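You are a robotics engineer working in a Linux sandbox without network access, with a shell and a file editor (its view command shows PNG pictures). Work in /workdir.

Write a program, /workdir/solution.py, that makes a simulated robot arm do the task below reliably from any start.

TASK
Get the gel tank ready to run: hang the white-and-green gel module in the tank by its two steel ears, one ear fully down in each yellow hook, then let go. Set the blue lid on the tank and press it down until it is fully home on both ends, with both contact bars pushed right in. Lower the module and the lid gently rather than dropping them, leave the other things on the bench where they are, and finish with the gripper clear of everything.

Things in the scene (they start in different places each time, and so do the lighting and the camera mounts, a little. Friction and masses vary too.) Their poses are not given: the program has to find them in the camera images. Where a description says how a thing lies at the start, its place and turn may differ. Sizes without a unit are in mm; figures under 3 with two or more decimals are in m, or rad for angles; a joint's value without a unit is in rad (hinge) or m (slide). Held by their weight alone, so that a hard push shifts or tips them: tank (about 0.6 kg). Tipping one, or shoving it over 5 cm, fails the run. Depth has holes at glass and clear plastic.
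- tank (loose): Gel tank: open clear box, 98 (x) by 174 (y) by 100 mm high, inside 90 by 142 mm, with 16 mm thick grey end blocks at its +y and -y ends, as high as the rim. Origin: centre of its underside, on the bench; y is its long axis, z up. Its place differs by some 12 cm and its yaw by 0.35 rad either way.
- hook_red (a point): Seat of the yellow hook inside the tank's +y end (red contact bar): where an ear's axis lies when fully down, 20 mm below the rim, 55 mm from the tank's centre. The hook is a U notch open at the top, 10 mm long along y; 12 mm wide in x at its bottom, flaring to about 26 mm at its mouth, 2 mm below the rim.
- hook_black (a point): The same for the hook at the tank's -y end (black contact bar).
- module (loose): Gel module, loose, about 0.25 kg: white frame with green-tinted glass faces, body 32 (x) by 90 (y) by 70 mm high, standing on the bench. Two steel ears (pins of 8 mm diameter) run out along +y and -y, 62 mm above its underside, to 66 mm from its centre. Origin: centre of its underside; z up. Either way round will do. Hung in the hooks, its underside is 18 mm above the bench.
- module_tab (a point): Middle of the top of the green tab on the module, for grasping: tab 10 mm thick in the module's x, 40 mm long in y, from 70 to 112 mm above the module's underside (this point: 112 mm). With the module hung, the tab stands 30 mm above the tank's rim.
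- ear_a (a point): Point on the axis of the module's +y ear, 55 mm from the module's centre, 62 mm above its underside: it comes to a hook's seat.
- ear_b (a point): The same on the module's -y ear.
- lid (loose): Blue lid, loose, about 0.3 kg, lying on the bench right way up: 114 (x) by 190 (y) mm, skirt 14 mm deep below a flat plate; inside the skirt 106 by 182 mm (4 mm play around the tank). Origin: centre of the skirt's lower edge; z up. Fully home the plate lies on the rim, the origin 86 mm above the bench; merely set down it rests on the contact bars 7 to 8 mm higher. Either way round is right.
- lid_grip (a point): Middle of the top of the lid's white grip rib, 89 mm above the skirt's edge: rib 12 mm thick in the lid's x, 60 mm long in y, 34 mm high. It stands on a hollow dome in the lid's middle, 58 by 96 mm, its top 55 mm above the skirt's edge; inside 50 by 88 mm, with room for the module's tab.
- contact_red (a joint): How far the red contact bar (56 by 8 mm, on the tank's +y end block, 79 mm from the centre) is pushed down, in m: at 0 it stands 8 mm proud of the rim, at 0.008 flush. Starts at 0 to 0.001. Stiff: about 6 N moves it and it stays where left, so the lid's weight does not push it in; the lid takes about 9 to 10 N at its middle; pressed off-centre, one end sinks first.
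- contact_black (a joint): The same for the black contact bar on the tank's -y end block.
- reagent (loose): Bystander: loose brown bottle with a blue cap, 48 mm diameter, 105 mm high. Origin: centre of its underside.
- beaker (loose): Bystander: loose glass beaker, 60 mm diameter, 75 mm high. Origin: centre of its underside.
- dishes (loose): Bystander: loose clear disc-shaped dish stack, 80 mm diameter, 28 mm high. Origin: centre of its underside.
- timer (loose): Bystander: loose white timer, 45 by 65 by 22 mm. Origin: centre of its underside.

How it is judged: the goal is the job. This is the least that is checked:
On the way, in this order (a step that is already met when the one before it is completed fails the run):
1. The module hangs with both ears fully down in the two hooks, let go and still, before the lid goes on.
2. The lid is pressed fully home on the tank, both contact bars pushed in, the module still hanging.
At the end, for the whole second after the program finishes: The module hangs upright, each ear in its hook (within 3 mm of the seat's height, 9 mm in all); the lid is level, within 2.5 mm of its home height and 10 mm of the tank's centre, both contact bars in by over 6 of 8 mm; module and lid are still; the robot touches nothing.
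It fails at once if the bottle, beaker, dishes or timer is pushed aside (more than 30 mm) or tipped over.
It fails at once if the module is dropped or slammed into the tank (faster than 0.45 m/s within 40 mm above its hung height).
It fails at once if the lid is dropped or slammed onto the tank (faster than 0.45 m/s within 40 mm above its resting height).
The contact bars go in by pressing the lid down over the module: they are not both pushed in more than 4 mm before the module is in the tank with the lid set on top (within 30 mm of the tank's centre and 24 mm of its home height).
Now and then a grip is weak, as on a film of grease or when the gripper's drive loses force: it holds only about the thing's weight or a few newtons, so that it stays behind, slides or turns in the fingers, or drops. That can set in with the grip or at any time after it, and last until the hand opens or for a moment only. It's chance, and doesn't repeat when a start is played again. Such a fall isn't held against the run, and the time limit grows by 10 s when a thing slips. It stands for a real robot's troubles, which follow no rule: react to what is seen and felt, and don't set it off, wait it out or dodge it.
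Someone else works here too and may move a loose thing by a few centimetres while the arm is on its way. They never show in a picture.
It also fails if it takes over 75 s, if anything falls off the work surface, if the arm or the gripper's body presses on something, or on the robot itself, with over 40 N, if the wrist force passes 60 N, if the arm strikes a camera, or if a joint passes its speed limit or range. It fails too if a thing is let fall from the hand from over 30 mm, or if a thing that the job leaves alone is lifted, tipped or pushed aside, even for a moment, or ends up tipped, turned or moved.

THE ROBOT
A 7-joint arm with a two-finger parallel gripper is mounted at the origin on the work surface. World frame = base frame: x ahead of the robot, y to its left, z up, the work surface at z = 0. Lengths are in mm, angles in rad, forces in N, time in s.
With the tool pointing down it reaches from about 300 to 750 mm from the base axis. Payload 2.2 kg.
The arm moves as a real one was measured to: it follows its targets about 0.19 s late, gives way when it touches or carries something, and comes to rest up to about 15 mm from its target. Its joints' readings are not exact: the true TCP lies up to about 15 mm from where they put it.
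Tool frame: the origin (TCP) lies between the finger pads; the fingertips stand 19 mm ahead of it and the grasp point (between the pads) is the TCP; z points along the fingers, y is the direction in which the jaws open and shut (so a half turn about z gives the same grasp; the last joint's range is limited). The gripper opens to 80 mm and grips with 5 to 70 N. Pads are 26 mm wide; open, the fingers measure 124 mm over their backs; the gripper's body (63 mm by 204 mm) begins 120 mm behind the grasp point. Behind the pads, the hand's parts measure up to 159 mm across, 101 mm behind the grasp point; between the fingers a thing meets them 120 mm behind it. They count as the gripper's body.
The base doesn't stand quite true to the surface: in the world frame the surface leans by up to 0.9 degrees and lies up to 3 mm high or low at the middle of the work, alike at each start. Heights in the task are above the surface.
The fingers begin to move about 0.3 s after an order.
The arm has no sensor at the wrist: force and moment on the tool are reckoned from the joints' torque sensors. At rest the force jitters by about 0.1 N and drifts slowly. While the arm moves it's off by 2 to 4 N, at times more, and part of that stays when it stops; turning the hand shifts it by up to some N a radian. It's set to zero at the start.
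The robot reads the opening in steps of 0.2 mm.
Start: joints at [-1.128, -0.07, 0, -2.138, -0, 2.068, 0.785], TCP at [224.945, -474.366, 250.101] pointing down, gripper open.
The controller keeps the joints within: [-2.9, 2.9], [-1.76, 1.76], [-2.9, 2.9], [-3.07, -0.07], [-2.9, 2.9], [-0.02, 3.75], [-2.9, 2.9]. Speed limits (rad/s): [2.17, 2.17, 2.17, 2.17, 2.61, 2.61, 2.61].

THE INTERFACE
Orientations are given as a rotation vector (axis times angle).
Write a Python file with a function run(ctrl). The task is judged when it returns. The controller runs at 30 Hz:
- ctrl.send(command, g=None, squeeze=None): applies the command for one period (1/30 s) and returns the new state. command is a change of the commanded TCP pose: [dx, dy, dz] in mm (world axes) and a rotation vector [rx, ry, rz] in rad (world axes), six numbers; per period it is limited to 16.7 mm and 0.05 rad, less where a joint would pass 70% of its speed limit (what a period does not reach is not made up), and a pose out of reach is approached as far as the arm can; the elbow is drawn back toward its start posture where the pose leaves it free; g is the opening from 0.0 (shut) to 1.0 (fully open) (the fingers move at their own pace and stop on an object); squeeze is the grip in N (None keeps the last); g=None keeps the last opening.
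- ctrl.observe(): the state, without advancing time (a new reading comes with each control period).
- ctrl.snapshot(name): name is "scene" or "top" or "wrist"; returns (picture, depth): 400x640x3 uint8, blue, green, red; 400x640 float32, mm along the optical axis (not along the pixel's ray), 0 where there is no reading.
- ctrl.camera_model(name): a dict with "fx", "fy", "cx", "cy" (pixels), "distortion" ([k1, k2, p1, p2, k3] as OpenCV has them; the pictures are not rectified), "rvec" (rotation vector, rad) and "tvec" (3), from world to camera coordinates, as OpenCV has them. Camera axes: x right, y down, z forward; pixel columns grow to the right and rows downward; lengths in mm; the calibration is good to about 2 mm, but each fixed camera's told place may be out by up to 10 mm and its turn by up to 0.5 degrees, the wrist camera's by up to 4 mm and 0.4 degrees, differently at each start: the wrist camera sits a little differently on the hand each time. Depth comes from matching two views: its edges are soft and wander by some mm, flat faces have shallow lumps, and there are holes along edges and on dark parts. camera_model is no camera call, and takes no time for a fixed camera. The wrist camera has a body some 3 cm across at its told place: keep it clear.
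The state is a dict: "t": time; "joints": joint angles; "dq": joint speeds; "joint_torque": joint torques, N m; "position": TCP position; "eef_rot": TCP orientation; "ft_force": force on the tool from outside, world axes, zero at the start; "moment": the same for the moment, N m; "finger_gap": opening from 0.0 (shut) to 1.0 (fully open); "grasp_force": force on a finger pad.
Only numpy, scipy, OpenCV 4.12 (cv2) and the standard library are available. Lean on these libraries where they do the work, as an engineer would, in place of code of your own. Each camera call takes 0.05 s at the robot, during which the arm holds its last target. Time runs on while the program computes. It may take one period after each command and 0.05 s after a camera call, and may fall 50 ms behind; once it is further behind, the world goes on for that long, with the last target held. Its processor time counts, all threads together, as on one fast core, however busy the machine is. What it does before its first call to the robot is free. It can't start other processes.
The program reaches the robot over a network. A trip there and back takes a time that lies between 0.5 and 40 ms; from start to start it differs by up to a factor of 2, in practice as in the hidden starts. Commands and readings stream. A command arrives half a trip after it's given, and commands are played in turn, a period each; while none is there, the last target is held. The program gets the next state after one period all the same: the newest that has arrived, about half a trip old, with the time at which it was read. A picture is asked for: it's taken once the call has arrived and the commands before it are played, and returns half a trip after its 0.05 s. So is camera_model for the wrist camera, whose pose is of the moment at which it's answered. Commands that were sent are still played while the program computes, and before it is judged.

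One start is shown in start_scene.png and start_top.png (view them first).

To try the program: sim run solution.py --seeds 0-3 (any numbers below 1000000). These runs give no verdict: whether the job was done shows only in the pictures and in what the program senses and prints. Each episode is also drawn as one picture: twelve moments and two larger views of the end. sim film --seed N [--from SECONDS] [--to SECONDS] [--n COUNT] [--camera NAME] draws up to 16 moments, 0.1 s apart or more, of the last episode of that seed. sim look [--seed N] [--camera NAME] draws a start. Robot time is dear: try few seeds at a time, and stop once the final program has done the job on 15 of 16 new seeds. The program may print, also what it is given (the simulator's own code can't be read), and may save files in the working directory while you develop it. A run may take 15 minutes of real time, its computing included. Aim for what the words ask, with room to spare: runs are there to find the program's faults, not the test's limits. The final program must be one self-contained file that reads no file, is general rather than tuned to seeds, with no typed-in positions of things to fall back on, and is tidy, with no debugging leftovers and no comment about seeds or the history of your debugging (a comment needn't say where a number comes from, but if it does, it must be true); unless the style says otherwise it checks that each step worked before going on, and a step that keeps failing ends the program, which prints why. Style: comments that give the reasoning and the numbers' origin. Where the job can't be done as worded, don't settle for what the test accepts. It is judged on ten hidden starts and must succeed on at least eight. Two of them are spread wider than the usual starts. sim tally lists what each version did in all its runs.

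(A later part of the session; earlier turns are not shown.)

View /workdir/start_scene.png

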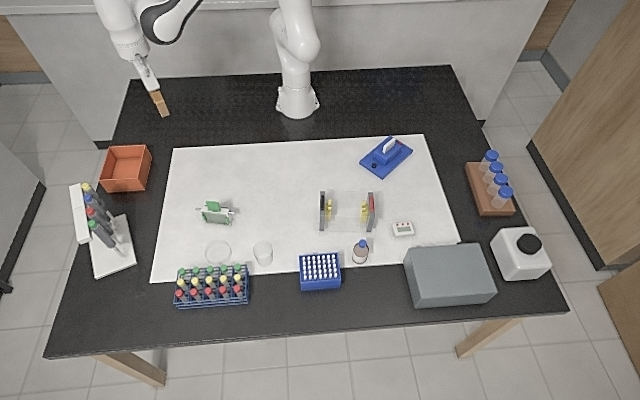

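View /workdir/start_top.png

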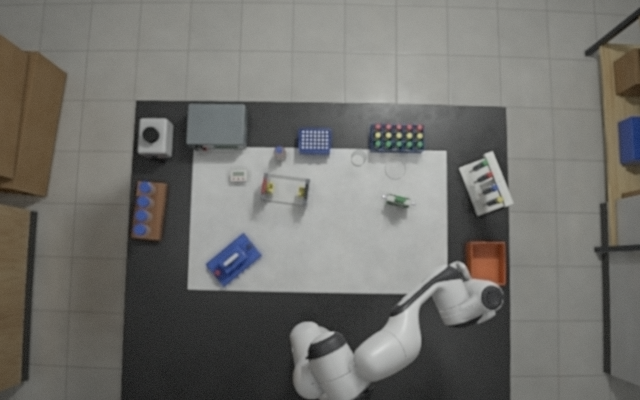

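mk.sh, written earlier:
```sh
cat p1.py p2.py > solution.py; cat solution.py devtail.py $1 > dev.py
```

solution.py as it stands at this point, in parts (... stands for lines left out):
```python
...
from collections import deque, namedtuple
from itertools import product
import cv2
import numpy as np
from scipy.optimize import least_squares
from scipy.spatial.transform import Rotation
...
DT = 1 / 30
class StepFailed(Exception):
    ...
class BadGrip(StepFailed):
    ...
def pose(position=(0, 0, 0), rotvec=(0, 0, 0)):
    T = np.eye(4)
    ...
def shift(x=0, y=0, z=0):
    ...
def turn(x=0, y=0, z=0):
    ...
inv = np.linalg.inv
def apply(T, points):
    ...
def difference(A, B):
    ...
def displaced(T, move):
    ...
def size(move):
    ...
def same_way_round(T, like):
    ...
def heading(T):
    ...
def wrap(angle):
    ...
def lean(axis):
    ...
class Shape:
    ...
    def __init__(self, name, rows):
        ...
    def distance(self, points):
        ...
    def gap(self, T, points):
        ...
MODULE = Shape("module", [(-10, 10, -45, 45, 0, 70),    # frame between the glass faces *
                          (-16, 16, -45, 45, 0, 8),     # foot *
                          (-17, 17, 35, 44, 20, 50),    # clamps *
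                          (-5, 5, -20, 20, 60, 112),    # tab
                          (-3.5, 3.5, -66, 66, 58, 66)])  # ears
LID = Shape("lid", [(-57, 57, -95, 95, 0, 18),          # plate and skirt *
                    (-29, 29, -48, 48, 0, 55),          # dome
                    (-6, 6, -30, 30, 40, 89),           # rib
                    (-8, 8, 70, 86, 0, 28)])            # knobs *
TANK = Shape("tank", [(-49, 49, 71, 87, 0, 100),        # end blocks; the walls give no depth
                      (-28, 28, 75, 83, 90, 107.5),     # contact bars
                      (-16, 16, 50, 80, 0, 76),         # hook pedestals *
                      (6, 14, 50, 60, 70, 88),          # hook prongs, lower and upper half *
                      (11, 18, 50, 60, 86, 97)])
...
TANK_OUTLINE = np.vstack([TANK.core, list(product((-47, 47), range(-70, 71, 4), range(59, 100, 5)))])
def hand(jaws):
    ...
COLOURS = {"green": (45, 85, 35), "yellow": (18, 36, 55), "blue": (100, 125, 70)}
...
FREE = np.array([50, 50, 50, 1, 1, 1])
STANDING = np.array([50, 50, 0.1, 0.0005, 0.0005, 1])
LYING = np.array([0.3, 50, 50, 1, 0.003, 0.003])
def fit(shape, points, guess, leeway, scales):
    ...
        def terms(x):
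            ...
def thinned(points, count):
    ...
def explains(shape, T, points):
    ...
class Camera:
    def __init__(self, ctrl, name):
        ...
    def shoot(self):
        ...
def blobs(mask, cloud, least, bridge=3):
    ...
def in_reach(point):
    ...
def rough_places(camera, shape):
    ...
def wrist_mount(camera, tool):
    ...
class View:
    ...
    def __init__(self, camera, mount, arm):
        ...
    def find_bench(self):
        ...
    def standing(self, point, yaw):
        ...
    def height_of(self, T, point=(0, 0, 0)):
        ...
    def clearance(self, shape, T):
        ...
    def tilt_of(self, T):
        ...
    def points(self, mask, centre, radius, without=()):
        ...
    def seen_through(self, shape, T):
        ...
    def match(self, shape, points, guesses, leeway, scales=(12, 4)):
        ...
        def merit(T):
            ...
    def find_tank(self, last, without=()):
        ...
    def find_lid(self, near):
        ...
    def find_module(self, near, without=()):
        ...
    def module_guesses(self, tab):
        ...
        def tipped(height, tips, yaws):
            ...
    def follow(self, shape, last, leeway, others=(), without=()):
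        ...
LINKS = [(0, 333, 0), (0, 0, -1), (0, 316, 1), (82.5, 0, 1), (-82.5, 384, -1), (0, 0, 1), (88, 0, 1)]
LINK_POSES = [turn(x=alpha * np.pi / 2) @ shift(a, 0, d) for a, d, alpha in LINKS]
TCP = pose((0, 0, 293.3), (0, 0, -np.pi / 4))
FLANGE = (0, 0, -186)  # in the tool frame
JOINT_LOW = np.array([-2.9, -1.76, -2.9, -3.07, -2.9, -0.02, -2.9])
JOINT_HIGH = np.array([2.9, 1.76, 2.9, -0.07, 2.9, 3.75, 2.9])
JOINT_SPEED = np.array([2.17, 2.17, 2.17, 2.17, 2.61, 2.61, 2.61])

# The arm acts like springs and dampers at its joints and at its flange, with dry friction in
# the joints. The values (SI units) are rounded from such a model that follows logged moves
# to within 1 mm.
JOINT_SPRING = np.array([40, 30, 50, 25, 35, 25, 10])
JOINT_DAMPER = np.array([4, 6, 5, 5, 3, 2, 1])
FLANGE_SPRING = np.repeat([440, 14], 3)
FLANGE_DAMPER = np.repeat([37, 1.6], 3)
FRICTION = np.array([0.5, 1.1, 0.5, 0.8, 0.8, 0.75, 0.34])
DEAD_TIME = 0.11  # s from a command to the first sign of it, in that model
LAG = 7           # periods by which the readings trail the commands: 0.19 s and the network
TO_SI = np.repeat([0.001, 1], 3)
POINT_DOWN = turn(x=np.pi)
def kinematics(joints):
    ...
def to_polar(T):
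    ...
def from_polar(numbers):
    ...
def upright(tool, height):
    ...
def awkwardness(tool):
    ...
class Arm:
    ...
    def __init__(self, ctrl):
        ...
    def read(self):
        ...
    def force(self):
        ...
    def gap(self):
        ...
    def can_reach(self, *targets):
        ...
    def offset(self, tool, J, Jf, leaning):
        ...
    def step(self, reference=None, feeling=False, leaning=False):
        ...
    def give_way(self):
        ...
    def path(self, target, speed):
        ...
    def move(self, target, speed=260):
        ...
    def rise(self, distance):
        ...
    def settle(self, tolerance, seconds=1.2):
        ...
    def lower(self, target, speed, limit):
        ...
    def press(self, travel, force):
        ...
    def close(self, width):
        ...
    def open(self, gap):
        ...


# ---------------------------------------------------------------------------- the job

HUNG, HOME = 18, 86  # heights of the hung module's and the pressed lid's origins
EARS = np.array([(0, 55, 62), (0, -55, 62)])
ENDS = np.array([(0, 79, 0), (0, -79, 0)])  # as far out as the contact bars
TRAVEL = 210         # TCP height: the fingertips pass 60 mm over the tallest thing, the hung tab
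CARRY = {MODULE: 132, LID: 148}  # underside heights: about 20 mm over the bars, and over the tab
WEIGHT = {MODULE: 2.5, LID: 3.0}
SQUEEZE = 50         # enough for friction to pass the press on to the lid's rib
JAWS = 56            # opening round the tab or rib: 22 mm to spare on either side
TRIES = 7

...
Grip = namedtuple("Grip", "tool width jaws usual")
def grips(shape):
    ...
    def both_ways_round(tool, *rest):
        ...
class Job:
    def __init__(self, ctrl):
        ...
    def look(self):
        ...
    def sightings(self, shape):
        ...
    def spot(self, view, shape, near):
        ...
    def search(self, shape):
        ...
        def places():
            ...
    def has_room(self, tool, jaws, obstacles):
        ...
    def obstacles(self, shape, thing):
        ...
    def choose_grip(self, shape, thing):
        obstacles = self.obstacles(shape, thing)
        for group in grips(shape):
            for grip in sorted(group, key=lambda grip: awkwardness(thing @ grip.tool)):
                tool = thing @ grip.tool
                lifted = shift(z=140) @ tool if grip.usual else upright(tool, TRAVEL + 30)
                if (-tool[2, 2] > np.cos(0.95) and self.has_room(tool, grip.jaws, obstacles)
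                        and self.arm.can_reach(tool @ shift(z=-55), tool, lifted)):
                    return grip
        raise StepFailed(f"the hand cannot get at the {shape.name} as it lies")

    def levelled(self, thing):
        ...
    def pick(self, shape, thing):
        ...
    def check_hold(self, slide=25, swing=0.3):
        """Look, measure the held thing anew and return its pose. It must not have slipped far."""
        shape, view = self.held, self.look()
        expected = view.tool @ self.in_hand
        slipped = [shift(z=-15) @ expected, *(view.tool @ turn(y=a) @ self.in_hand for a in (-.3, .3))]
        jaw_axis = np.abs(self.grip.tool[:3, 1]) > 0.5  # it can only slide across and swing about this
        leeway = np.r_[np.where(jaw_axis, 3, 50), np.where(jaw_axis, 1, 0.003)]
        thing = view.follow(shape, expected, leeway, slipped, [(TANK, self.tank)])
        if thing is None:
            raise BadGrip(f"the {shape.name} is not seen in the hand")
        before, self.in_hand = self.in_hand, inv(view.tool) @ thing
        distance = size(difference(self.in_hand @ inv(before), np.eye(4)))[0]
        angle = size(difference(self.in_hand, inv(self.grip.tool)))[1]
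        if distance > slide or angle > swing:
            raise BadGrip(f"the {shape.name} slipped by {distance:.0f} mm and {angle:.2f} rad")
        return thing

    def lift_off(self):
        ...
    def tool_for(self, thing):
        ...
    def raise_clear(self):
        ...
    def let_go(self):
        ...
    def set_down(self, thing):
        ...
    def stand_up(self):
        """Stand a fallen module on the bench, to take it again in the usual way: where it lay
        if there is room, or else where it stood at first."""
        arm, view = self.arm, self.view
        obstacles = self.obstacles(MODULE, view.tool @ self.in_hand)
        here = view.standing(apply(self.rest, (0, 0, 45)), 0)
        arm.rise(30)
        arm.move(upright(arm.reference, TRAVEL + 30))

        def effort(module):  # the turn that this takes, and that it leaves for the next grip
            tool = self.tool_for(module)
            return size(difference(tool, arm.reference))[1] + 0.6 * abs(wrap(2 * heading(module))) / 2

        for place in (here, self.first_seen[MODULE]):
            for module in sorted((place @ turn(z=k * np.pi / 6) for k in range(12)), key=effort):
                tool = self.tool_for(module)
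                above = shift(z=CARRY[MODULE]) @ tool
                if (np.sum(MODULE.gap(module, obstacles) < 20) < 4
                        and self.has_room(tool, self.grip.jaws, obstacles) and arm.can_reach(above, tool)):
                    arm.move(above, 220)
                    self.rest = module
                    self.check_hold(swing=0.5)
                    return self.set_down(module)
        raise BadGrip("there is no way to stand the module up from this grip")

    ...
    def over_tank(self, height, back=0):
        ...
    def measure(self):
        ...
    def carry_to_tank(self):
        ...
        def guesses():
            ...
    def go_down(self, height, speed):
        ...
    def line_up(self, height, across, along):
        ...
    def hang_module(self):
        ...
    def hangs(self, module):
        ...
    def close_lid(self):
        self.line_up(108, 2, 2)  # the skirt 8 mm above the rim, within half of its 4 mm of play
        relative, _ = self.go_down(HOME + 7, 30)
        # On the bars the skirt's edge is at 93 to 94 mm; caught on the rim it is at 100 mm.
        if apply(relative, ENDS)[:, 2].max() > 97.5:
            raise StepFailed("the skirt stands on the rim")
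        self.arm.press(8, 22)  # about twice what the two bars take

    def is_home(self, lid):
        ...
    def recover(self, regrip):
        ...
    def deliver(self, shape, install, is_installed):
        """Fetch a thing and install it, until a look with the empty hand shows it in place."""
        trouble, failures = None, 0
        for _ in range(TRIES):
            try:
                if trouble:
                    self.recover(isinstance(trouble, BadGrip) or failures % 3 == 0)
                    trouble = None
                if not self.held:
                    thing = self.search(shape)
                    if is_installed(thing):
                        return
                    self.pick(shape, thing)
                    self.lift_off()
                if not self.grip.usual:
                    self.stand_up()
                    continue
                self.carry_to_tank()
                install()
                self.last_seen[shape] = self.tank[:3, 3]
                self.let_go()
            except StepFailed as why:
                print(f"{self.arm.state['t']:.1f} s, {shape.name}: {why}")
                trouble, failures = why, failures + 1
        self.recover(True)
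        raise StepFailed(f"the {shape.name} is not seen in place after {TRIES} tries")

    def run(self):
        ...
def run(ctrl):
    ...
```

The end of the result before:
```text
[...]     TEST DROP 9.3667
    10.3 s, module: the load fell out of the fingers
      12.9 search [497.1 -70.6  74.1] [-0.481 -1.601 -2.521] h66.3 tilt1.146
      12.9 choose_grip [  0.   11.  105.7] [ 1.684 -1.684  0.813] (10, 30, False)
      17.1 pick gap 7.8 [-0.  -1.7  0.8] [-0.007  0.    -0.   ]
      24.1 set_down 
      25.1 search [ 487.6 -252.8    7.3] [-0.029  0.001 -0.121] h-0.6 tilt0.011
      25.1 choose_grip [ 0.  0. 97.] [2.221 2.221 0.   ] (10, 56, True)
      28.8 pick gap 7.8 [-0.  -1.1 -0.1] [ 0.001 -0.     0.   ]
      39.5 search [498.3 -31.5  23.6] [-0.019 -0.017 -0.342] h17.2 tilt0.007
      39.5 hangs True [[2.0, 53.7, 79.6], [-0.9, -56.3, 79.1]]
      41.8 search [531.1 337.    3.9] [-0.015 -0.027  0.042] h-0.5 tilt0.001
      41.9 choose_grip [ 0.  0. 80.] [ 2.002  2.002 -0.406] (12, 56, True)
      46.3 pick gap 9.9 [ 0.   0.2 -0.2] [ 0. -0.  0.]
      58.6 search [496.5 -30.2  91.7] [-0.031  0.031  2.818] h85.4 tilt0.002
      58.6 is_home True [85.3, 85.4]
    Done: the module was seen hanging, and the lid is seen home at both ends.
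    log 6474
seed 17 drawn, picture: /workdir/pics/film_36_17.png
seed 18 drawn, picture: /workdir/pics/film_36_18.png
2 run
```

```bash
cd /workdir; python3 - <<'E'
s=open('p2.py').read()
def rep(a,b):
    global s
    assert a in s,a
    s=s.replace(a,b)
rep("TRAVEL = 210         # TCP height: the fingertips pass 60 mm over the tallest thing, the hung tab","TRAVEL = 240         # TCP height: the fingertips pass 45 mm over the rib of the lid on the tank")
s=s.replace("TRAVEL + 30","TRAVEL")
rep("np.where(jaw_axis, 3, 50)","np.where(jaw_axis, 1, 50)")
rep("distance = size(difference(self.in_hand @ inv(before), np.eye(4)))[0]","distance = np.hypot(*(self.in_hand @ inv(before))[[0, 2], 3])  # along the pads")
rep('''The values (SI units) are rounded from such a model that follows logged moves
# to within 1 mm.''','''Such a model, with about these values (SI units), follows logged moves of this
# arm to within 1 mm rms.''')
rep("        self.arm.press(8, 22)  # about twice what the two bars take","        self.arm.press(8, 22)  # the bars' 8 mm of travel, with about twice the force they take")
rep("TRIES = 7\n","TRIES = 7            # rounds for each thing; the last look takes one, and so does standing it up\n")
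rep('''                    self.recover(isinstance(trouble, BadGrip) or failures % 3 == 0)
''','''                    # A fresh grip after a slip, and also if trying again has not helped.
                    self.recover(regrip=isinstance(trouble, BadGrip) or failures % 3 == 0)
''')
rep("self.recover(True)","self.recover(regrip=True)")
open('p2.py','w').write(s)
E
sh mk.sh; awk 'length>104' solution.py; python3 -m pyflakes solution.py; cat solution.py | head -420
```

```bash
cd /workdir; tail -n +421 solution.py | head -330
```

```text
        patches = [(np.median(blob, axis=0), blob) for blob in blobs(self.colour["green"], self.cloud, 60)]
        patches = [(tab, blob) for tab, blob in patches if in_reach(tab) and np.hypot(*(tab - near)[:2]) < 300]
                        and self.has_room(tool, self.grip.jaws, obstacles) and arm.can_reach(above, tool)):
"""Hang the gel module in the tank, then set the lid on and press it home.

The fixed cameras only say roughly where to look. Everything exact comes from the wrist
camera's depth, to which box models of the three things are fitted. The thing in the hand
and the tank are measured in the same picture, so that the errors of the camera mount and
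of the joint readings (up to 15 mm) cancel, where the fit leaves only 4 to 5 mm of play.

Lengths are in mm, angles in rad, forces in N. Poses are 4x4 matrices in the world frame
as the joint readings have it.
"""
from collections import deque, namedtuple
from itertools import product

import cv2
import numpy as np
from scipy.optimize import least_squares
from scipy.spatial.transform import Rotation

cv2.setNumThreads(0)  # the time of all threads is charged, so more of them gain nothing

DT = 1 / 30


class StepFailed(Exception):
    """A step did not work; the message says why."""


class BadGrip(StepFailed):
    """The thing in the hand has slipped, or is gone."""


# ---------------------------------------------------------------------------- poses

def pose(position=(0, 0, 0), rotvec=(0, 0, 0)):
    T = np.eye(4)
    T[:3, :3] = Rotation.from_rotvec(rotvec).as_matrix()
    T[:3, 3] = position
    return T


def shift(x=0, y=0, z=0):
    return pose((x, y, z))


def turn(x=0, y=0, z=0):
    return pose(rotvec=(x, y, z))


inv = np.linalg.inv


def apply(T, points):
    return np.asarray(points) @ T[:3, :3].T + T[:3, 3]


def difference(A, B):
    """The move from B to A in world axes: three lengths and a rotation vector."""
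    return np.r_[A[:3, 3] - B[:3, 3], Rotation.from_matrix(A[:3, :3] @ B[:3, :3].T).as_rotvec()]


def displaced(T, move):
    moved = pose(T[:3, 3] + move[:3], move[3:])
    moved[:3, :3] = moved[:3, :3] @ T[:3, :3]
    return moved


def size(move):
    return np.linalg.norm(move[:3]), np.linalg.norm(move[3:])


def same_way_round(T, like):
    """Of a symmetric thing's two poses, the one that is more like another pose."""
    return T if T[:3, 1] @ like[:3, 1] > 0 else T @ turn(z=np.pi)


def heading(T):
    return np.arctan2(T[1, 0], T[0, 0])


def wrap(angle):
    return (angle + np.pi) % (2 * np.pi) - np.pi


def lean(axis):
    """The rotation vector that takes +z to a unit vector by the shortest way."""
    return Rotation.align_vectors([axis], [[0, 0, 1]])[0].as_rotvec()


# ---------------------------------------------------------------------------- models

class Shape:
    """A thing as a union of boxes. Each row is (x from, x to, y from, y to, z from, z to)
    and stands also for its mirror images in x and y: everything here is symmetric."""

    def __init__(self, name, rows):
        self.name = name
        limits = np.array(rows, float).reshape(-1, 3, 2)
        boxes = np.unique([np.r_[box.mean(1) * (sx, sy, 1) + 0.0, np.ptp(box, axis=1) / 2]
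                           for box in limits for sx, sy in product((1, -1), repeat=2)], axis=0)
        self.centres, self.halves = boxes[:, :3], boxes[:, 3:]
        self.pivot = np.array([0, 0, 0.7 * limits[:, 2].max()])  # amid the parts seen from above
        signs = np.array(list(product((1, -1), repeat=3)))
        self.corners = (self.centres[:, None] + signs * self.halves[:, None]).reshape(-1, 3)
        # Points 3 mm inside the boxes, which is more than the depth's edges wander.
        self.core = np.vstack([
            centre + list(product(*(np.linspace(3 - h, h - 3, int(h / 5) + 1) for h in half)))
            for centre, half in zip(self.centres, self.halves) if half.min() > 4])

    def distance(self, points):
        """Signed distance from the surface and its gradient, for points in the thing's frame."""
        offset = points[:, None] - self.centres
        excess = np.abs(offset) - self.halves
        outside = np.maximum(excess, 0)
        each = np.sqrt((outside ** 2).sum(2)) + np.minimum(excess.max(2), 0)
        pick = np.arange(len(points)), each.argmin(1)
        distance = each[pick]
        gradient = np.where(distance[:, None] > 0,
                            outside[pick] / np.maximum(distance, 1e-9)[:, None],
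                            np.eye(3)[excess[pick].argmax(1)])
        return distance, gradient * np.sign(offset[pick])

    def gap(self, T, points):
        return self.distance(apply(inv(T), points))[0]


# Sizes are the task's; those marked * were measured in the wrist camera's depth.
MODULE = Shape("module", [(-10, 10, -45, 45, 0, 70),    # frame between the glass faces *
                          (-16, 16, -45, 45, 0, 8),     # foot *
                          (-17, 17, 35, 44, 20, 50),    # clamps *
                          (-5, 5, -20, 20, 60, 112),    # tab
                          (-3.5, 3.5, -66, 66, 58, 66)])  # ears
LID = Shape("lid", [(-57, 57, -95, 95, 0, 18),          # plate and skirt *
                    (-29, 29, -48, 48, 0, 55),          # dome
                    (-6, 6, -30, 30, 40, 89),           # rib
                    (-8, 8, 70, 86, 0, 28)])            # knobs *
TANK = Shape("tank", [(-49, 49, 71, 87, 0, 100),        # end blocks; the walls give no depth
                      (-28, 28, 75, 83, 90, 107.5),     # contact bars
                      (-16, 16, 50, 80, 0, 76),         # hook pedestals *
                      (6, 14, 50, 60, 70, 88),          # hook prongs, lower and upper half *
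                      (11, 18, 50, 60, 86, 97)])
# The upper part of the tank, clear walls and all, as points for the hand to stay away from.
TANK_OUTLINE = np.vstack([TANK.core, list(product((-47, 47), range(-70, 71, 4), range(59, 100, 5)))])


def hand(jaws):
    """The gripper in the tool frame when open by so much: its tapered fingers * in three steps,
    its body, and a generous box for the wrist."""
    pad = jaws / 2
    return Shape("hand", [(-13, 13, pad, pad + 11, 0, 19), (-13, 13, pad, pad + 24, -35, 0),
                          (-13, 13, pad, pad + 40, -120, -35), (-32, 32, -102, 102, -200, -115),
                          (-60, 60, -60, 60, -360, -190)])


# OpenCV hue range and least saturation, set wide around what the cameras show.
COLOURS = {"green": (45, 85, 35), "yellow": (18, 36, 55), "blue": (100, 125, 70)}

# How far a fit may stray from its first guess: along and about the thing's x, y and z.
FREE = np.array([50, 50, 50, 1, 1, 1])
STANDING = np.array([50, 50, 0.1, 0.0005, 0.0005, 1])
LYING = np.array([0.3, 50, 50, 1, 0.003, 0.003])


def fit(shape, points, guess, leeway, scales):
    """Fit a shape to depth points. The loss ignores points a few scales off the surface,
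    so a falling series of scales first draws the shape in and then sheds the clutter."""
    # Depth errors come in lumps, so the cloud counts as some 50 independent readings.
    weight = np.sqrt(50 / len(points))
    around = guess @ shift(*shape.pivot)
    local = apply(inv(around), points)
    x = np.zeros(6)
    for scale in scales:
        def terms(x):
            R = Rotation.from_rotvec(x[3:]).as_matrix()
            arm = (local - x[:3]) @ R
            d, gradient = shape.distance(arm + shape.pivot)
            squash = 1 / np.sqrt(1 + (d / scale) ** 2)  # Geman-McClure, as a plain residual
            slope = np.hstack([-gradient @ R.T, np.cross(gradient, arm)])
            terms.jacobian = np.vstack([weight * squash[:, None] ** 3 * slope, np.diag(1 / leeway)])
            return np.r_[weight * d * squash, x / leeway]

        x = least_squares(terms, x, lambda _: terms.jacobian, x_scale=[1, 1, 1, .02, .02, .02],
                          max_nfev=8, ftol=1e-3).x
    return around @ pose(x[:3], x[3:]) @ shift(*-shape.pivot)


def thinned(points, count):
    return points[np.linspace(0, len(points) - 1, min(count, len(points))).astype(int)]


def explains(shape, T, points):
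    """Whether most of some points lie on a shape's surface."""
    return np.mean(np.abs(shape.gap(T, thinned(points, 300))) < 2.5) > 0.7


# ---------------------------------------------------------------------------- seeing

class Camera:
    def __init__(self, ctrl, name):
        self.ctrl, self.name = ctrl, name
        model = ctrl.camera_model(name)
        self.K = np.array([[model["fx"], 0, model["cx"]], [0, model["fy"], model["cy"]], [0, 0, 1]])
        self.distortion = np.asarray(model["distortion"], float)
        self.told_pose = inv(pose(model["tvec"], model["rvec"]))
        x, y = cv2.initInverseRectificationMap(self.K, self.distortion, None, np.eye(3),
                                               (640, 400), cv2.CV_32FC1)
        self.rays = np.dstack([x, y, np.ones_like(x)])

    def shoot(self):
        """Depth, points in the camera's frame, and a mask for each colour."""
        picture, depth = self.ctrl.snapshot(self.name)
        hsv = cv2.cvtColor(picture, cv2.COLOR_BGR2HSV)
        masks = {name: (cv2.inRange(hsv, (low, saturation, 30), (high, 255, 255)) > 0) & (depth > 0)
                 for name, (low, high, saturation) in COLOURS.items()}
        return depth, self.rays * depth[..., None], masks


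def blobs(mask, cloud, least, bridge=3):
    """The patches of a mask as arrays of points, largest first. Gaps under bridge pixels join."""
    joined = cv2.dilate(mask.astype(np.uint8), np.ones((bridge, bridge), np.uint8))
    labels = cv2.connectedComponents(joined, connectivity=4)[1][mask]
    points, counts = cloud[mask], np.bincount(labels)
    return [points[labels == i] for i in np.argsort(-counts) if counts[i] >= least]


def in_reach(point):
    """Ahead of the arm, which reaches 750 mm. The racks in the same colours stand further out."""
    return point[0] > 100 and 200 < np.hypot(*point[:2]) < 770


def rough_places(camera, shape):
    """Where a fixed camera sees something like the thing: (x, y, yaw), likeliest first."""
    _, cloud, masks = camera.shoot()
    cloud = apply(camera.told_pose, cloud)
    colour = {MODULE: "green", LID: "blue", TANK: "yellow"}[shape]
    low = masks[colour] & (cloud[..., 2] > -20) & (cloud[..., 2] < 200)
    spots = [np.median(blob, axis=0) for blob in blobs(low, cloud, 100 if shape is LID else 5)]
    spots = [spot[:2] for spot in spots if in_reach(spot)]
    if shape is not TANK:
        return [(*spot, 0.0) for spot in spots]
    # The tank shows as two hooks whose middles are about 120 mm apart.
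    return [(*(a + b) / 2, wrap(2 * np.arctan2(b[0] - a[0], a[1] - b[1])) / 2)
            for i, a in enumerate(spots) for b in spots[:i] if 90 < np.linalg.norm(a - b) < 145]


def wrist_mount(camera, tool):
    """The wrist camera's pose on the hand. The told one may be 4 mm out, so it is shifted
    until the open fingers appear where they are: midway in y, their sides at x = 13."""
    mount = inv(tool) @ camera.told_pose
    depth, cloud, _ = camera.shoot()
    x, y, z = apply(mount, cloud[depth > 0]).T
    lower = (z > -40) & (z < 0) & (np.abs(x) < 22)
    pads = [np.median(y[lower & (np.abs(x) < 7) & (side * y > 0) & (np.abs(y) < 48)])
            for side in (1, -1)]
    middle = np.mean(pads)
    sides = np.percentile(x[lower & (np.abs(y - middle) > 43)], 70)  # their ribs lie deeper
    heel = np.median(z[(np.abs(z + 103) < 8) & (np.abs(x - sides + 8) < 4)
                       & (np.abs(np.abs(y - middle) - 70) < 4)])
    return shift(13 - sides, -middle, -103 - heel) @ mount


class View:
    """One wrist picture as world points, less the fingers, with the bench plane found in it."""

    def __init__(self, camera, mount, arm):
        self.camera = camera
        self.depth, cloud, masks = camera.shoot()
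        self.tool = arm.read()
        self.eye = self.tool @ mount
        cloud = cv2.transform(cloud, mount[:3])
        seen = self.depth > 0
        # The fingers are 26 mm wide and end 19 mm past the TCP; 4 mm more allow for noise.
        x, y, z = cv2.split(cloud)
        fingers = seen & ((z < -60) | (z < 23) & (np.abs(x) < 17) & (np.abs(y) > arm.gap / 2 - 4))
        fingers = cv2.dilate(fingers.astype(np.uint8), np.ones((5, 5), np.uint8)) > 0
        # Soft edges leave points in mid-air between a thing and what is behind it.
        box = np.ones((3, 3), np.uint8)
        jump = cv2.dilate(self.depth, box) - cv2.erode(np.where(seen, self.depth, 1e4), box)
        self.good = seen & ~fingers & (jump < 14)
        self.cloud = cv2.transform(cloud, self.tool[:3])
        self.colour = {name: mask & self.good for name, mask in masks.items()}
        self.bench = self.find_bench()
        self.height = cv2.transform(self.cloud, inv(self.bench)[2:3])

    def find_bench(self):
        """A frame on the bench, z along its normal. As the readings have it, the bench is off
        by up to 0.04 rad and 15 mm, differently from place to place, so each view finds it anew."""
        points = self.cloud[::5, ::5][self.good[::5, ::5]] - (*self.tool[:2, 3], 0)
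        points = points[(np.abs(points[:, 2]) < 35) & (np.hypot(*points[:, :2].T) < 350)]
        if len(points) < 300:
            raise StepFailed("the wrist camera does not see the bench")
        A = np.c_[points[:, :2], np.ones(len(points))]
        plane = np.array([0, 0, np.median(points[:, 2])])
        for band in (12, 8, 5, 3, 2, 2):
            near = np.abs(A @ plane - points[:, 2]) < band
            plane = np.linalg.lstsq(A[near], points[near, 2], rcond=None)[0]
        normal = np.r_[-plane[:2], 1]
        return pose((*self.tool[:2, 3], plane[2]), lean(normal / np.linalg.norm(normal)))

    def standing(self, point, yaw):
        """The pose of a thing that stands on the bench below a point."""
        x, y, _ = apply(inv(self.bench), point)
        return self.bench @ pose((x, y, 0), (0, 0, yaw))

    def height_of(self, T, point=(0, 0, 0)):
        return apply(inv(self.bench) @ T, point)[2]

    def clearance(self, shape, T):
        """The height of a shape's lowest corner above the bench."""
        return apply(inv(self.bench) @ T, shape.corners)[:, 2].min()

    def tilt_of(self, T):
        return np.arccos(min(1, self.bench[:3, 2] @ T[:3, 2]))

    def points(self, mask, centre, radius, without=()):
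        """Points of things near a place, less those on the (shape, pose) pairs given."""
        points = self.cloud[mask & self.good & (self.height > 5)]
        points = thinned(points[np.hypot(*(points[:, :2] - centre[:2]).T) < radius], 3000)
        for shape, T in without:
            points = points[shape.gap(T, points) > 4]
        return points

    def seen_through(self, shape, T):
        """The share of a shape's inside that the camera looks through: 0 if it is really there."""
        core = apply(inv(self.eye) @ T, shape.core)
        pixels = cv2.projectPoints(core, np.zeros(3), np.zeros(3), self.camera.K,
                                   self.camera.distortion)[0][:, 0].round().astype(int)
        inside = ((pixels >= 0) & (pixels < (640, 400))).all(1)
        if not inside.any():
            return 1.0
        return np.mean(self.depth[pixels[inside, 1], pixels[inside, 0]] > core[inside, 2] + 3)

    def match(self, shape, points, guesses, leeway, scales=(12, 4)):
        """The best fit from several guesses, or None if the picture does not bear it out."""
        if len(points) < 150 or not guesses:
            return None
        few = thinned(points, 250)

        def merit(T):
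            on_surface = np.mean(np.abs(shape.gap(T, few)) < 2)
            return on_surface * (1 - 2 * self.seen_through(shape, T)) * (self.clearance(shape, T) > -8)

        best = max((fit(shape, few, guess, leeway, scales) for guess in guesses), key=merit)
        close = points[np.abs(shape.gap(best, points)) < 6]
        if len(close) < 150:
            return None
        best = fit(shape, thinned(close, 1200), best, leeway, (2, 1.2))
        real = self.seen_through(shape, best) < 0.08 and self.clearance(shape, best) > -5
        return best if real and explains(shape, best, close) else None

    def find_tank(self, last, without=()):
        """The tank near its last pose, from which someone may have moved it by some cm.
        Any yellow patch may be either of its hooks."""
        centre, yaw = last[:3, 3], heading(last)
        hooks = [np.median(blob, axis=0) for blob in blobs(self.colour["yellow"], self.cloud, 30)]
        guesses = [self.standing(hook, yaw) @ shift(y=end) for hook in hooks for end in (-57, 57)]
        guesses = [T for T in guesses if np.linalg.norm(T[:2, 3] - centre[:2]) < 90]
        steps = [(0, 0)] if guesses else [(0, 0), (25, 0), (-25, 0), (0, 25), (0, -25)]
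        guesses += [self.standing(centre, yaw) @ shift(*step) for step in steps]
        mask = (self.height < 112) & ~self.colour["blue"] & ~self.colour["green"]
        return self.match(TANK, self.points(mask, centre, 170, without), guesses, STANDING)

    def find_lid(self, near):
        """The lid, right way up, from the outline of a large blue patch near a place."""
        for blob in blobs(self.colour["blue"], self.cloud, 1200, bridge=1)[:3]:
            (x, y), (a, b), angle = cv2.minAreaRect(thinned(blob, 3000)[:, :2].astype(np.float32))
            middle = np.array([x, y, np.median(blob[:, 2])])
            if not in_reach(middle) or np.hypot(*(middle - near)[:2]) > 300:
                continue
            yaw = np.radians(angle) + (np.pi / 2 if a > b else 0)
            top = self.standing(middle, yaw) @ shift(z=apply(inv(self.bench), middle)[2])
            points = self.points(self.colour["blue"], middle, 130)
            # Level first; after a fall it may lean on something.
            for tips in ([(0, 0)], [(0.5, 0), (-0.5, 0), (0, 0.7), (0, -0.7)]):
                guesses = [top @ turn(z=spin) @ turn(*tip) @ shift(z=-depth) for tip in tips
                           for spin in (0, np.pi / 2) for depth in (18, 55)]  # plate or dome
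                found = self.match(LID, points, guesses, FREE, (25, 10, 4))
                if found is not None and explains(LID, found, blob):
                    return found
        return None

    def find_module(self, near, without=()):
        """The module, from its tab, which is its largest green patch that has depth."""
        patches = [(np.median(blob, axis=0), blob) for blob in blobs(self.colour["green"], self.cloud, 60)]
        patches = [(tab, blob) for tab, blob in patches if in_reach(tab) and np.hypot(*(tab - near)[:2]) < 300]
        for tab, blob in patches[:2]:
            points = self.points(~self.colour["blue"] & ~self.colour["yellow"], tab, 115, without)
            for guesses, leeway in self.module_guesses(tab):
                found = self.match(MODULE, points, guesses, leeway)
                if (found is not None and explains(MODULE, found, blob)
                        and np.linalg.norm(apply(found, (0, 0, 95)) - tab) < 25):
                    return found
        return None

    def module_guesses(self, tab):
        """Groups of poses, with their leeway, that put the module's tab at a point. Each lies a
        little under that point, since a fit that starts above it may catch it from beneath."""
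        def tipped(height, tips, yaws):
            return [self.standing(tab, yaw) @ shift(z=height) @ turn(*tip) @ shift(z=-95)
                    for tip in tips for yaw in yaws]

        height, circle = apply(inv(self.bench), tab)[2], np.arange(12) * np.pi / 6
        if height < 30:
            yield tipped(16, [(0, np.pi / 2)], circle), LYING
        if height > 80:
            yield tipped(height - 15, [(0, 0)], circle[:6]), FREE
        # After a fall it may lean on something, toward a face or toward an ear.
        yield tipped(height - 8, [(0, 0.6), (0, 1.3), (0.6, 0), (1.3, 0)], circle[::2]), FREE
        yield tipped(height - 8, [(0, 0.6), (0, 1.3), (0.6, 0), (1.3, 0)], circle[1::2]), FREE

    def follow(self, shape, last, leeway, others=(), without=()):
        """A thing that is expected at or close to a known pose, or at one of some others."""
        mask = ~self.colour["yellow"] & (self.height > self.height_of(last) - 45)
        points = self.points(mask, apply(last, shape.pivot), 130, without)
        return self.match(shape, points[shape.gap(last, points) < 35], [last, *others], leeway)


# ---------------------------------------------------------------------------- moving

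# Links (a, d, alpha in quarter turns; modified Denavit-Hartenberg) of a Franka arm. With the
# TCP where it is put here, they reproduce the pose that this arm reports for its joints.
```

```text
LINKS = [(0, 333, 0), (0, 0, -1), (0, 316, 1), (82.5, 0, 1), (-82.5, 384, -1), (0, 0, 1), (88, 0, 1)]
LINK_POSES = [turn(x=alpha * np.pi / 2) @ shift(a, 0, d) for a, d, alpha in LINKS]
TCP = pose((0, 0, 293.3), (0, 0, -np.pi / 4))
FLANGE = (0, 0, -186)  # in the tool frame
JOINT_LOW = np.array([-2.9, -1.76, -2.9, -3.07, -2.9, -0.02, -2.9])
JOINT_HIGH = np.array([2.9, 1.76, 2.9, -0.07, 2.9, 3.75, 2.9])
JOINT_SPEED = np.array([2.17, 2.17, 2.17, 2.17, 2.61, 2.61, 2.61])

# The arm acts like springs and dampers at its joints and at its flange, with dry friction in
# the joints. Such a model, with about these values (SI units), follows logged moves of this
# arm to within 1 mm rms.
JOINT_SPRING = np.array([40, 30, 50, 25, 35, 25, 10])
JOINT_DAMPER = np.array([4, 6, 5, 5, 3, 2, 1])
FLANGE_SPRING = np.repeat([440, 14], 3)
FLANGE_DAMPER = np.repeat([37, 1.6], 3)
FRICTION = np.array([0.5, 1.1, 0.5, 0.8, 0.8, 0.75, 0.34])
DEAD_TIME = 0.11  # s from a command to the first sign of it, in that model
LAG = 7           # periods by which the readings trail the commands: 0.19 s and the network
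TO_SI = np.repeat([0.001, 1], 3)
POINT_DOWN = turn(x=np.pi)


def kinematics(joints):
    """The tool's pose, the joints' places, and the Jacobians (SI) of the TCP and the flange."""
    T, columns = np.eye(4), []
    for link, q in zip(LINK_POSES, joints):
        c, s = np.cos(q), np.sin(q)
        T = T @ link @ np.array([[c, -s, 0, 0], [s, c, 0, 0], [0, 0, 1, 0], [0, 0, 0, 1]])
        columns.append(np.r_[T[:3, 3], T[:3, 2]])
    origins, axes = np.hsplit(np.array(columns), 2)
    tool = T @ TCP
    return tool, origins, *(np.hstack([np.cross(axes, point - origins) / 1000, axes]).T
                            for point in (tool[:3, 3], apply(tool, FLANGE)))


def to_polar(T):
    """A tool pose as bearing, radius, height, twist and lean. Straight lines in these numbers
    swing round the base, and never cross the last joint's stop: it stands at about -twist."""
    x, y, z = T[:3, 3]
    bearing, tilt = np.arctan2(y, x), lean(-T[:3, 2])
    twist = wrap(heading(turn(*-tilt) @ T) - bearing - np.pi / 4)
    return np.r_[bearing, np.hypot(x, y), z, twist, tilt[:2]]


def from_polar(numbers):
    bearing, radius, z, twist, *tilt = numbers
    place = radius * np.cos(bearing), radius * np.sin(bearing), z
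    return pose(place, (*tilt, 0)) @ turn(z=twist + bearing + np.pi / 4) @ POINT_DOWN


def upright(tool, height):
    """A tool pose moved to a height, with its lean taken out."""
    bearing, radius, _, twist, *_ = to_polar(tool)
    return from_polar([bearing, radius, height, twist, 0, 0])


def awkwardness(tool):
    """A cost for choosing among tool poses: upright is best, and the camera to the robot's
    left, where the last joint has room for the tank at any of its places and yaws."""
    *_, twist, lean_x, lean_y = to_polar(tool)
    return abs(twist - np.pi / 4) + 4 * np.hypot(lean_x, lean_y)


class Arm:
    """Makes the TCP as read follow a reference pose. Left alone, it stops up to 15 mm short."""

    def __init__(self, ctrl):
        self.ctrl = ctrl
        self.command = self.reference = self.read()
        self.recent = deque([self.reference] * LAG, maxlen=LAG)
        self.nudge, self.trim = np.zeros(7), np.zeros(7)  # joint torques, see offset()
        self.load = 0        # upward force that the hand is to exert
        self.opening = 80    # ordered gap between the pads
        self.least_gap = 0   # while a thing is held: the gap below which it is gone
        self.usual_force = self.force

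    def read(self):
        self.state = self.ctrl.observe()
        return pose(self.state["position"], self.state["eef_rot"])

    @property
    def force(self):
        return np.asarray(self.state["ft_force"])

    @property
    def gap(self):
        return 80 * self.state["finger_gap"]

    def can_reach(self, *targets):
        """Whether, on the way through some poses, the joints stay 0.1 rad inside their range,
        the elbow 0.4 rad short of straight (-0.47), near which the arm cannot keep up, and
        the wrist's centre high enough for its housing to pass over the things on the bench."""
        joints = np.array(self.state["joints"])
        stops = [to_polar(T) for T in (self.reference, *targets)]
        for start, end in zip(stops, stops[1:]):
            for share in (*np.linspace(0, 1, 9)[1:], 1):
                tool, origins, J, _ = kinematics(joints)
                error = difference(from_polar(start + share * (end - start)), tool)
                joints += np.linalg.pinv(J) @ (error * TO_SI)
                margin = np.minimum(joints - JOINT_LOW, JOINT_HIGH - joints).min()
                if margin < 0.1 or joints[3] > -0.87 or origins[5, 2] < 180:
                    return False
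        return True

    def offset(self, tool, J, Jf, leaning):
        """How far past the reference to command, so that the arm's springs supply the torques
        that friction, damping and the load take. The gains were tuned on the model above."""
        spring = np.diag(JOINT_SPRING) + Jf.T * FLANGE_SPRING @ Jf
        damper = np.diag(JOINT_DAMPER) + Jf.T * FLANGE_DAMPER @ Jf
        to_joints = np.linalg.pinv(J) * TO_SI
        ahead = difference(self.reference, tool) - DEAD_TIME * J @ self.state["dq"] / TO_SI
        behind = difference(self.recent[0], tool)
        if leaning:
            ahead[2], behind[2] = np.clip(ahead[2], -0.5, 0.5), 0
        # The nudge takes up most of the friction in whichever way a joint still has to go.
        # Being less than the friction, it cannot carry the joint past its goal.
        wanted = 0.9 * FRICTION * np.clip(to_joints @ ahead / 0.0005, -1, 1)
        self.nudge += 0.7 * (wanted - self.nudge)
        # The trim integrates what is left. In moves the error is mostly lag, so there it fades.
        distance, angle = size(difference(self.reference, self.recent[0]))
        if distance < 8 and angle < 0.03:
            self.trim += 3 * DT * spring @ np.clip(to_joints @ behind, -0.008, 0.008)
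        else:
            self.trim *= 0.97
        # Evening out the damping makes all joints lag alike, which keeps a descent straight.
        speeds = to_joints @ difference(self.reference, self.recent[-1]) / DT
        torque = self.nudge + self.trim + (damper - 0.09 * spring) @ speeds + J[2] * self.load
        return J @ np.linalg.solve(spring, torque) / TO_SI

    def step(self, reference=None, feeling=False, leaning=False):
        """One control period. When feeling for a support, the caller watches the upward force.
        When leaning on one, the height is left to the contact."""
        if reference is not None:
            self.reference = reference
        tool = self.read()
        *_, J, Jf = kinematics(self.state["joints"])
        move = difference(displaced(self.reference, self.offset(tool, J, Jf, leaning)), self.command)
        self.recent.append(self.reference)
        # The controller would drop what exceeds its limits; held back here, it is made up later.
        distance, angle = size(move)
        haste = np.abs(np.linalg.pinv(J) @ (move * TO_SI)) / (0.58 * JOINT_SPEED * DT)
        move /= max(1, distance / 16, angle / 0.048, haste.max())
        self.command = displaced(self.command, move)
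        self.state = self.ctrl.send(move, g=self.opening / 80, squeeze=SQUEEZE)

        if self.gap < self.least_gap:
            self.least_gap = 0
            raise BadGrip("the load fell out of the fingers")
        # The force reading drifts by up to 12 N as the hand turns, so a knock is a quick change.
        self.usual_force = self.usual_force + 0.04 * (self.force - self.usual_force)
        change = (self.force - self.usual_force) * (1, 1, not feeling)
        if not leaning and np.linalg.norm(change) > 14:
            self.give_way()
            raise StepFailed("the hand bumped into something")

    def give_way(self):
        """Stop pushing: take the present pose as the reference."""
        self.reference = self.read()
        self.recent.extend([self.reference] * LAG)
        self.usual_force = self.force

    def path(self, target, speed):
        """Poses for each period of a move that starts and ends smoothly. The peak speed is
        1.5 times the mean, which keeps it below the controller's 500 mm/s and 1.5 rad/s."""
        start, end = to_polar(self.reference), to_polar(target)
        span = end - start
        distance = np.linalg.norm([span[0] * max(start[1], end[1]), span[1], span[2]])
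        angle = max(np.linalg.norm([span[0] + span[3], *span[4:]]), abs(span[3]), 1.2 * abs(span[0]))
        seconds = max(distance / speed, angle / 0.92, np.sqrt(distance / 250), np.sqrt(angle))
        shares = np.linspace(0, 1, int(seconds / DT) + 3)[1:]
        return (from_polar(start + span * u * u * (3 - 2 * u)) for u in shares)

    def move(self, target, speed=260):
        for reference in self.path(target, speed):
            self.step(reference)

    def rise(self, distance):
        if distance > 3:
            self.move(shift(z=distance) @ self.reference)

    def settle(self, tolerance, seconds=1.2):
        """Wait until the tool is at rest at its reference, or the time is up."""
        before = self.read()
        for period in range(int(seconds / DT)):
            self.step()
            tool = self.read()
            error = difference(self.reference, tool)
            distance, angle = size(error)
            still = size(difference(tool, before))[0] < 0.3
            if still and distance < tolerance and angle < tolerance / 150:
                return
            if period == 2 * LAG and (distance > 12 or angle > 0.06):
                # More than friction explains: the controller cut some commands short, near
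                # the end of the arm's reach, and its target is not where it is thought to be.
                self.command = displaced(self.command, -error)
            before = tool

    def lower(self, target, speed, limit):
        """Move down, but stop if the upward force grows by limit. True if it did. Limits of
        5 N and more stand clear of the reading's error of 2 to 4 N in motion."""
        start = self.force[2]
        for reference in [*self.path(target, speed), *[target] * LAG]:
            self.step(reference, feeling=True)
            if self.force[2] - start > limit:
                self.give_way()
                return True
        return False

    def press(self, travel, force):
        """Press straight down over some mm of travel until the force has grown by so much."""
        start, held = self.force[2], 0
        for reference in self.path(shift(z=-travel) @ self.reference, 30):
            self.step(reference, leaning=True)
        for _ in range(int(3 / DT)):
            missing = force - (self.force[2] - start)
            self.load = max(self.load - np.clip(0.1 * missing, -0.8, 0.8), -1.6 * force)
            self.step(leaning=True)
            held += missing < 3
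            if held * DT > 0.4:
                break
        for load in [*np.linspace(self.load, 0, 10), *[0] * LAG]:
            self.load = load
            self.step(leaning=True)
        self.give_way()

    def close(self, width):
        """Grip something of a known width. The pads give by 2 mm on a face, by 6 mm on an edge."""
        self.opening = 0
        gaps = deque(maxlen=5)
        for period in range(int(2 / DT)):
            self.step()
            gaps.append(self.gap)
            if period * DT > 0.6 and np.ptp(gaps) < 0.3:  # the fingers start 0.3 s late
                break
        if not max(width - 10, width / 2) < self.gap < width + 3:
            raise StepFailed(f"the fingers closed to {self.gap:.0f} mm, not {width} mm")
        self.least_gap = self.gap / 2

    def open(self, gap):
        self.least_gap, self.load, self.opening = 0, 0, gap
        for _ in range(int(1.5 / DT)):
            if self.gap > gap - 4:
                break
            self.step(leaning=True)


# ---------------------------------------------------------------------------- the job

HUNG, HOME = 18, 86  # heights of the hung module's and the pressed lid's origins
EARS = np.array([(0, 55, 62), (0, -55, 62)])
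ENDS = np.array([(0, 79, 0), (0, -79, 0)])  # as far out as the contact bars
TRAVEL = 240         # TCP height: the fingertips pass 45 mm over the rib of the lid on the tank
CARRY = {MODULE: 132, LID: 148}  # underside heights: about 20 mm over the bars, and over the tab
WEIGHT = {MODULE: 2.5, LID: 3.0}
SQUEEZE = 50         # enough for friction to pass the press on to the lid's rib
JAWS = 56            # opening round the tab or rib: 22 mm to spare on either side
TRIES = 7            # rounds for each thing; the last look takes one, and so does standing it up

# tool: the tool's pose in the thing's frame; width: of the thing between the pads; jaws: the
# opening on the way in; usual: whether the thing can go to the tank like this.
Grip = namedtuple("Grip", "tool width jaws usual")


def grips(shape):
    """Ways to grip a thing, as groups in order of preference. The usual heights leave the
    fingertips about 7 mm above what carries the tab or rib: most of it is between the pads."""
    def both_ways_round(tool, *rest):
        return [Grip(tool, *rest), Grip(turn(z=np.pi) @ tool, *rest)]

    across = turn(z=np.pi / 2) @ POINT_DOWN
    if shape is LID:
        # From straight above, the lid would hide the tank. Leaning the hand 0.4 rad brings the
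        # camera 45 mm out past the lid's end, where it sees the end block under the skirt.
        for jaws in (JAWS, 30):
            yield both_ways_round(shift(z=80) @ turn(x=-0.4) @ across, 12, jaws, True)
        return
    # The rest are for a module that fell. Beside a wall of the tank: narrower, then higher.
    for height, jaws in ((97, JAWS), (97, 26), (109, 26)):
        yield both_ways_round(shift(z=height) @ across, 10, jaws, True)
    # Tipped toward one ear: the hand leans in the plane of the tab, and reaches less deep if
    # the tab rests on something.
    for short, (angle, height) in product((0, 14, 22), ((0.5, 100), (0.9, 97), (1.3, 97), (1.3, 88))):
        yield [grip for side in (1, -1) for grip in both_ways_round(
            shift(z=height) @ turn(x=side * angle) @ across @ shift(z=-short), 10, 30, False)]
    # On its face: by the tab's narrow edges. The hand does about half of the quarter turn
    # leaning one way and half leaning the other; 11 mm off the tab's middle it clears the bench.
    for angle in (0.9, 1.15, 0.65, 1.4):
        yield [grip for spin in (0, np.pi) for grip in both_ways_round(
            shift(11, 0, 98) @ turn(y=angle) @ turn(z=spin) @ POINT_DOWN, 40, 66, False)]


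class Job:
    def __init__(self, ctrl):
        self.fixed = [Camera(ctrl, "scene"), Camera(ctrl, "top")]
        self.wrist = Camera(ctrl, "wrist")
        self.arm = Arm(ctrl)
        self.mount = wrist_mount(self.wrist, self.arm.read())
        self.view = None      # the latest wrist picture
        self.tank = None      # the tank's pose when last seen
        self.last_seen = {}   # shape: the place to look for it first
        self.first_seen = {}  # shape: where it lay at first, a place that has room for it
        self.grip = None      # the grip last chosen
        self.held = None      # the shape in the hand
        self.in_hand = None   # its pose in the tool frame
        self.rest = None      # the pose in which to put it down if the grip fails

    def look(self):
        self.view = View(self.wrist, self.mount, self.arm)
        return self.view

    # ---- finding and picking

    def sightings(self, shape):
        """Rough poses of a thing from the fixed cameras, asked only as they are needed."""
        for camera in self.fixed:
            for x, y, yaw in rough_places(camera, shape)[:2]:
                yield pose((x, y, 0), (0, 0, yaw))

    def spot(self, view, shape, near):
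        if shape is LID:
            return view.find_lid(near)
        tank = view.find_tank(self.tank)
        if tank is None:
            return view.find_module(near)
        self.tank = tank
        return view.find_module(near, [(TANK, tank)])

    def search(self, shape):
        """The pose of the module or the lid, seen from above with the empty hand."""
        def places():
```

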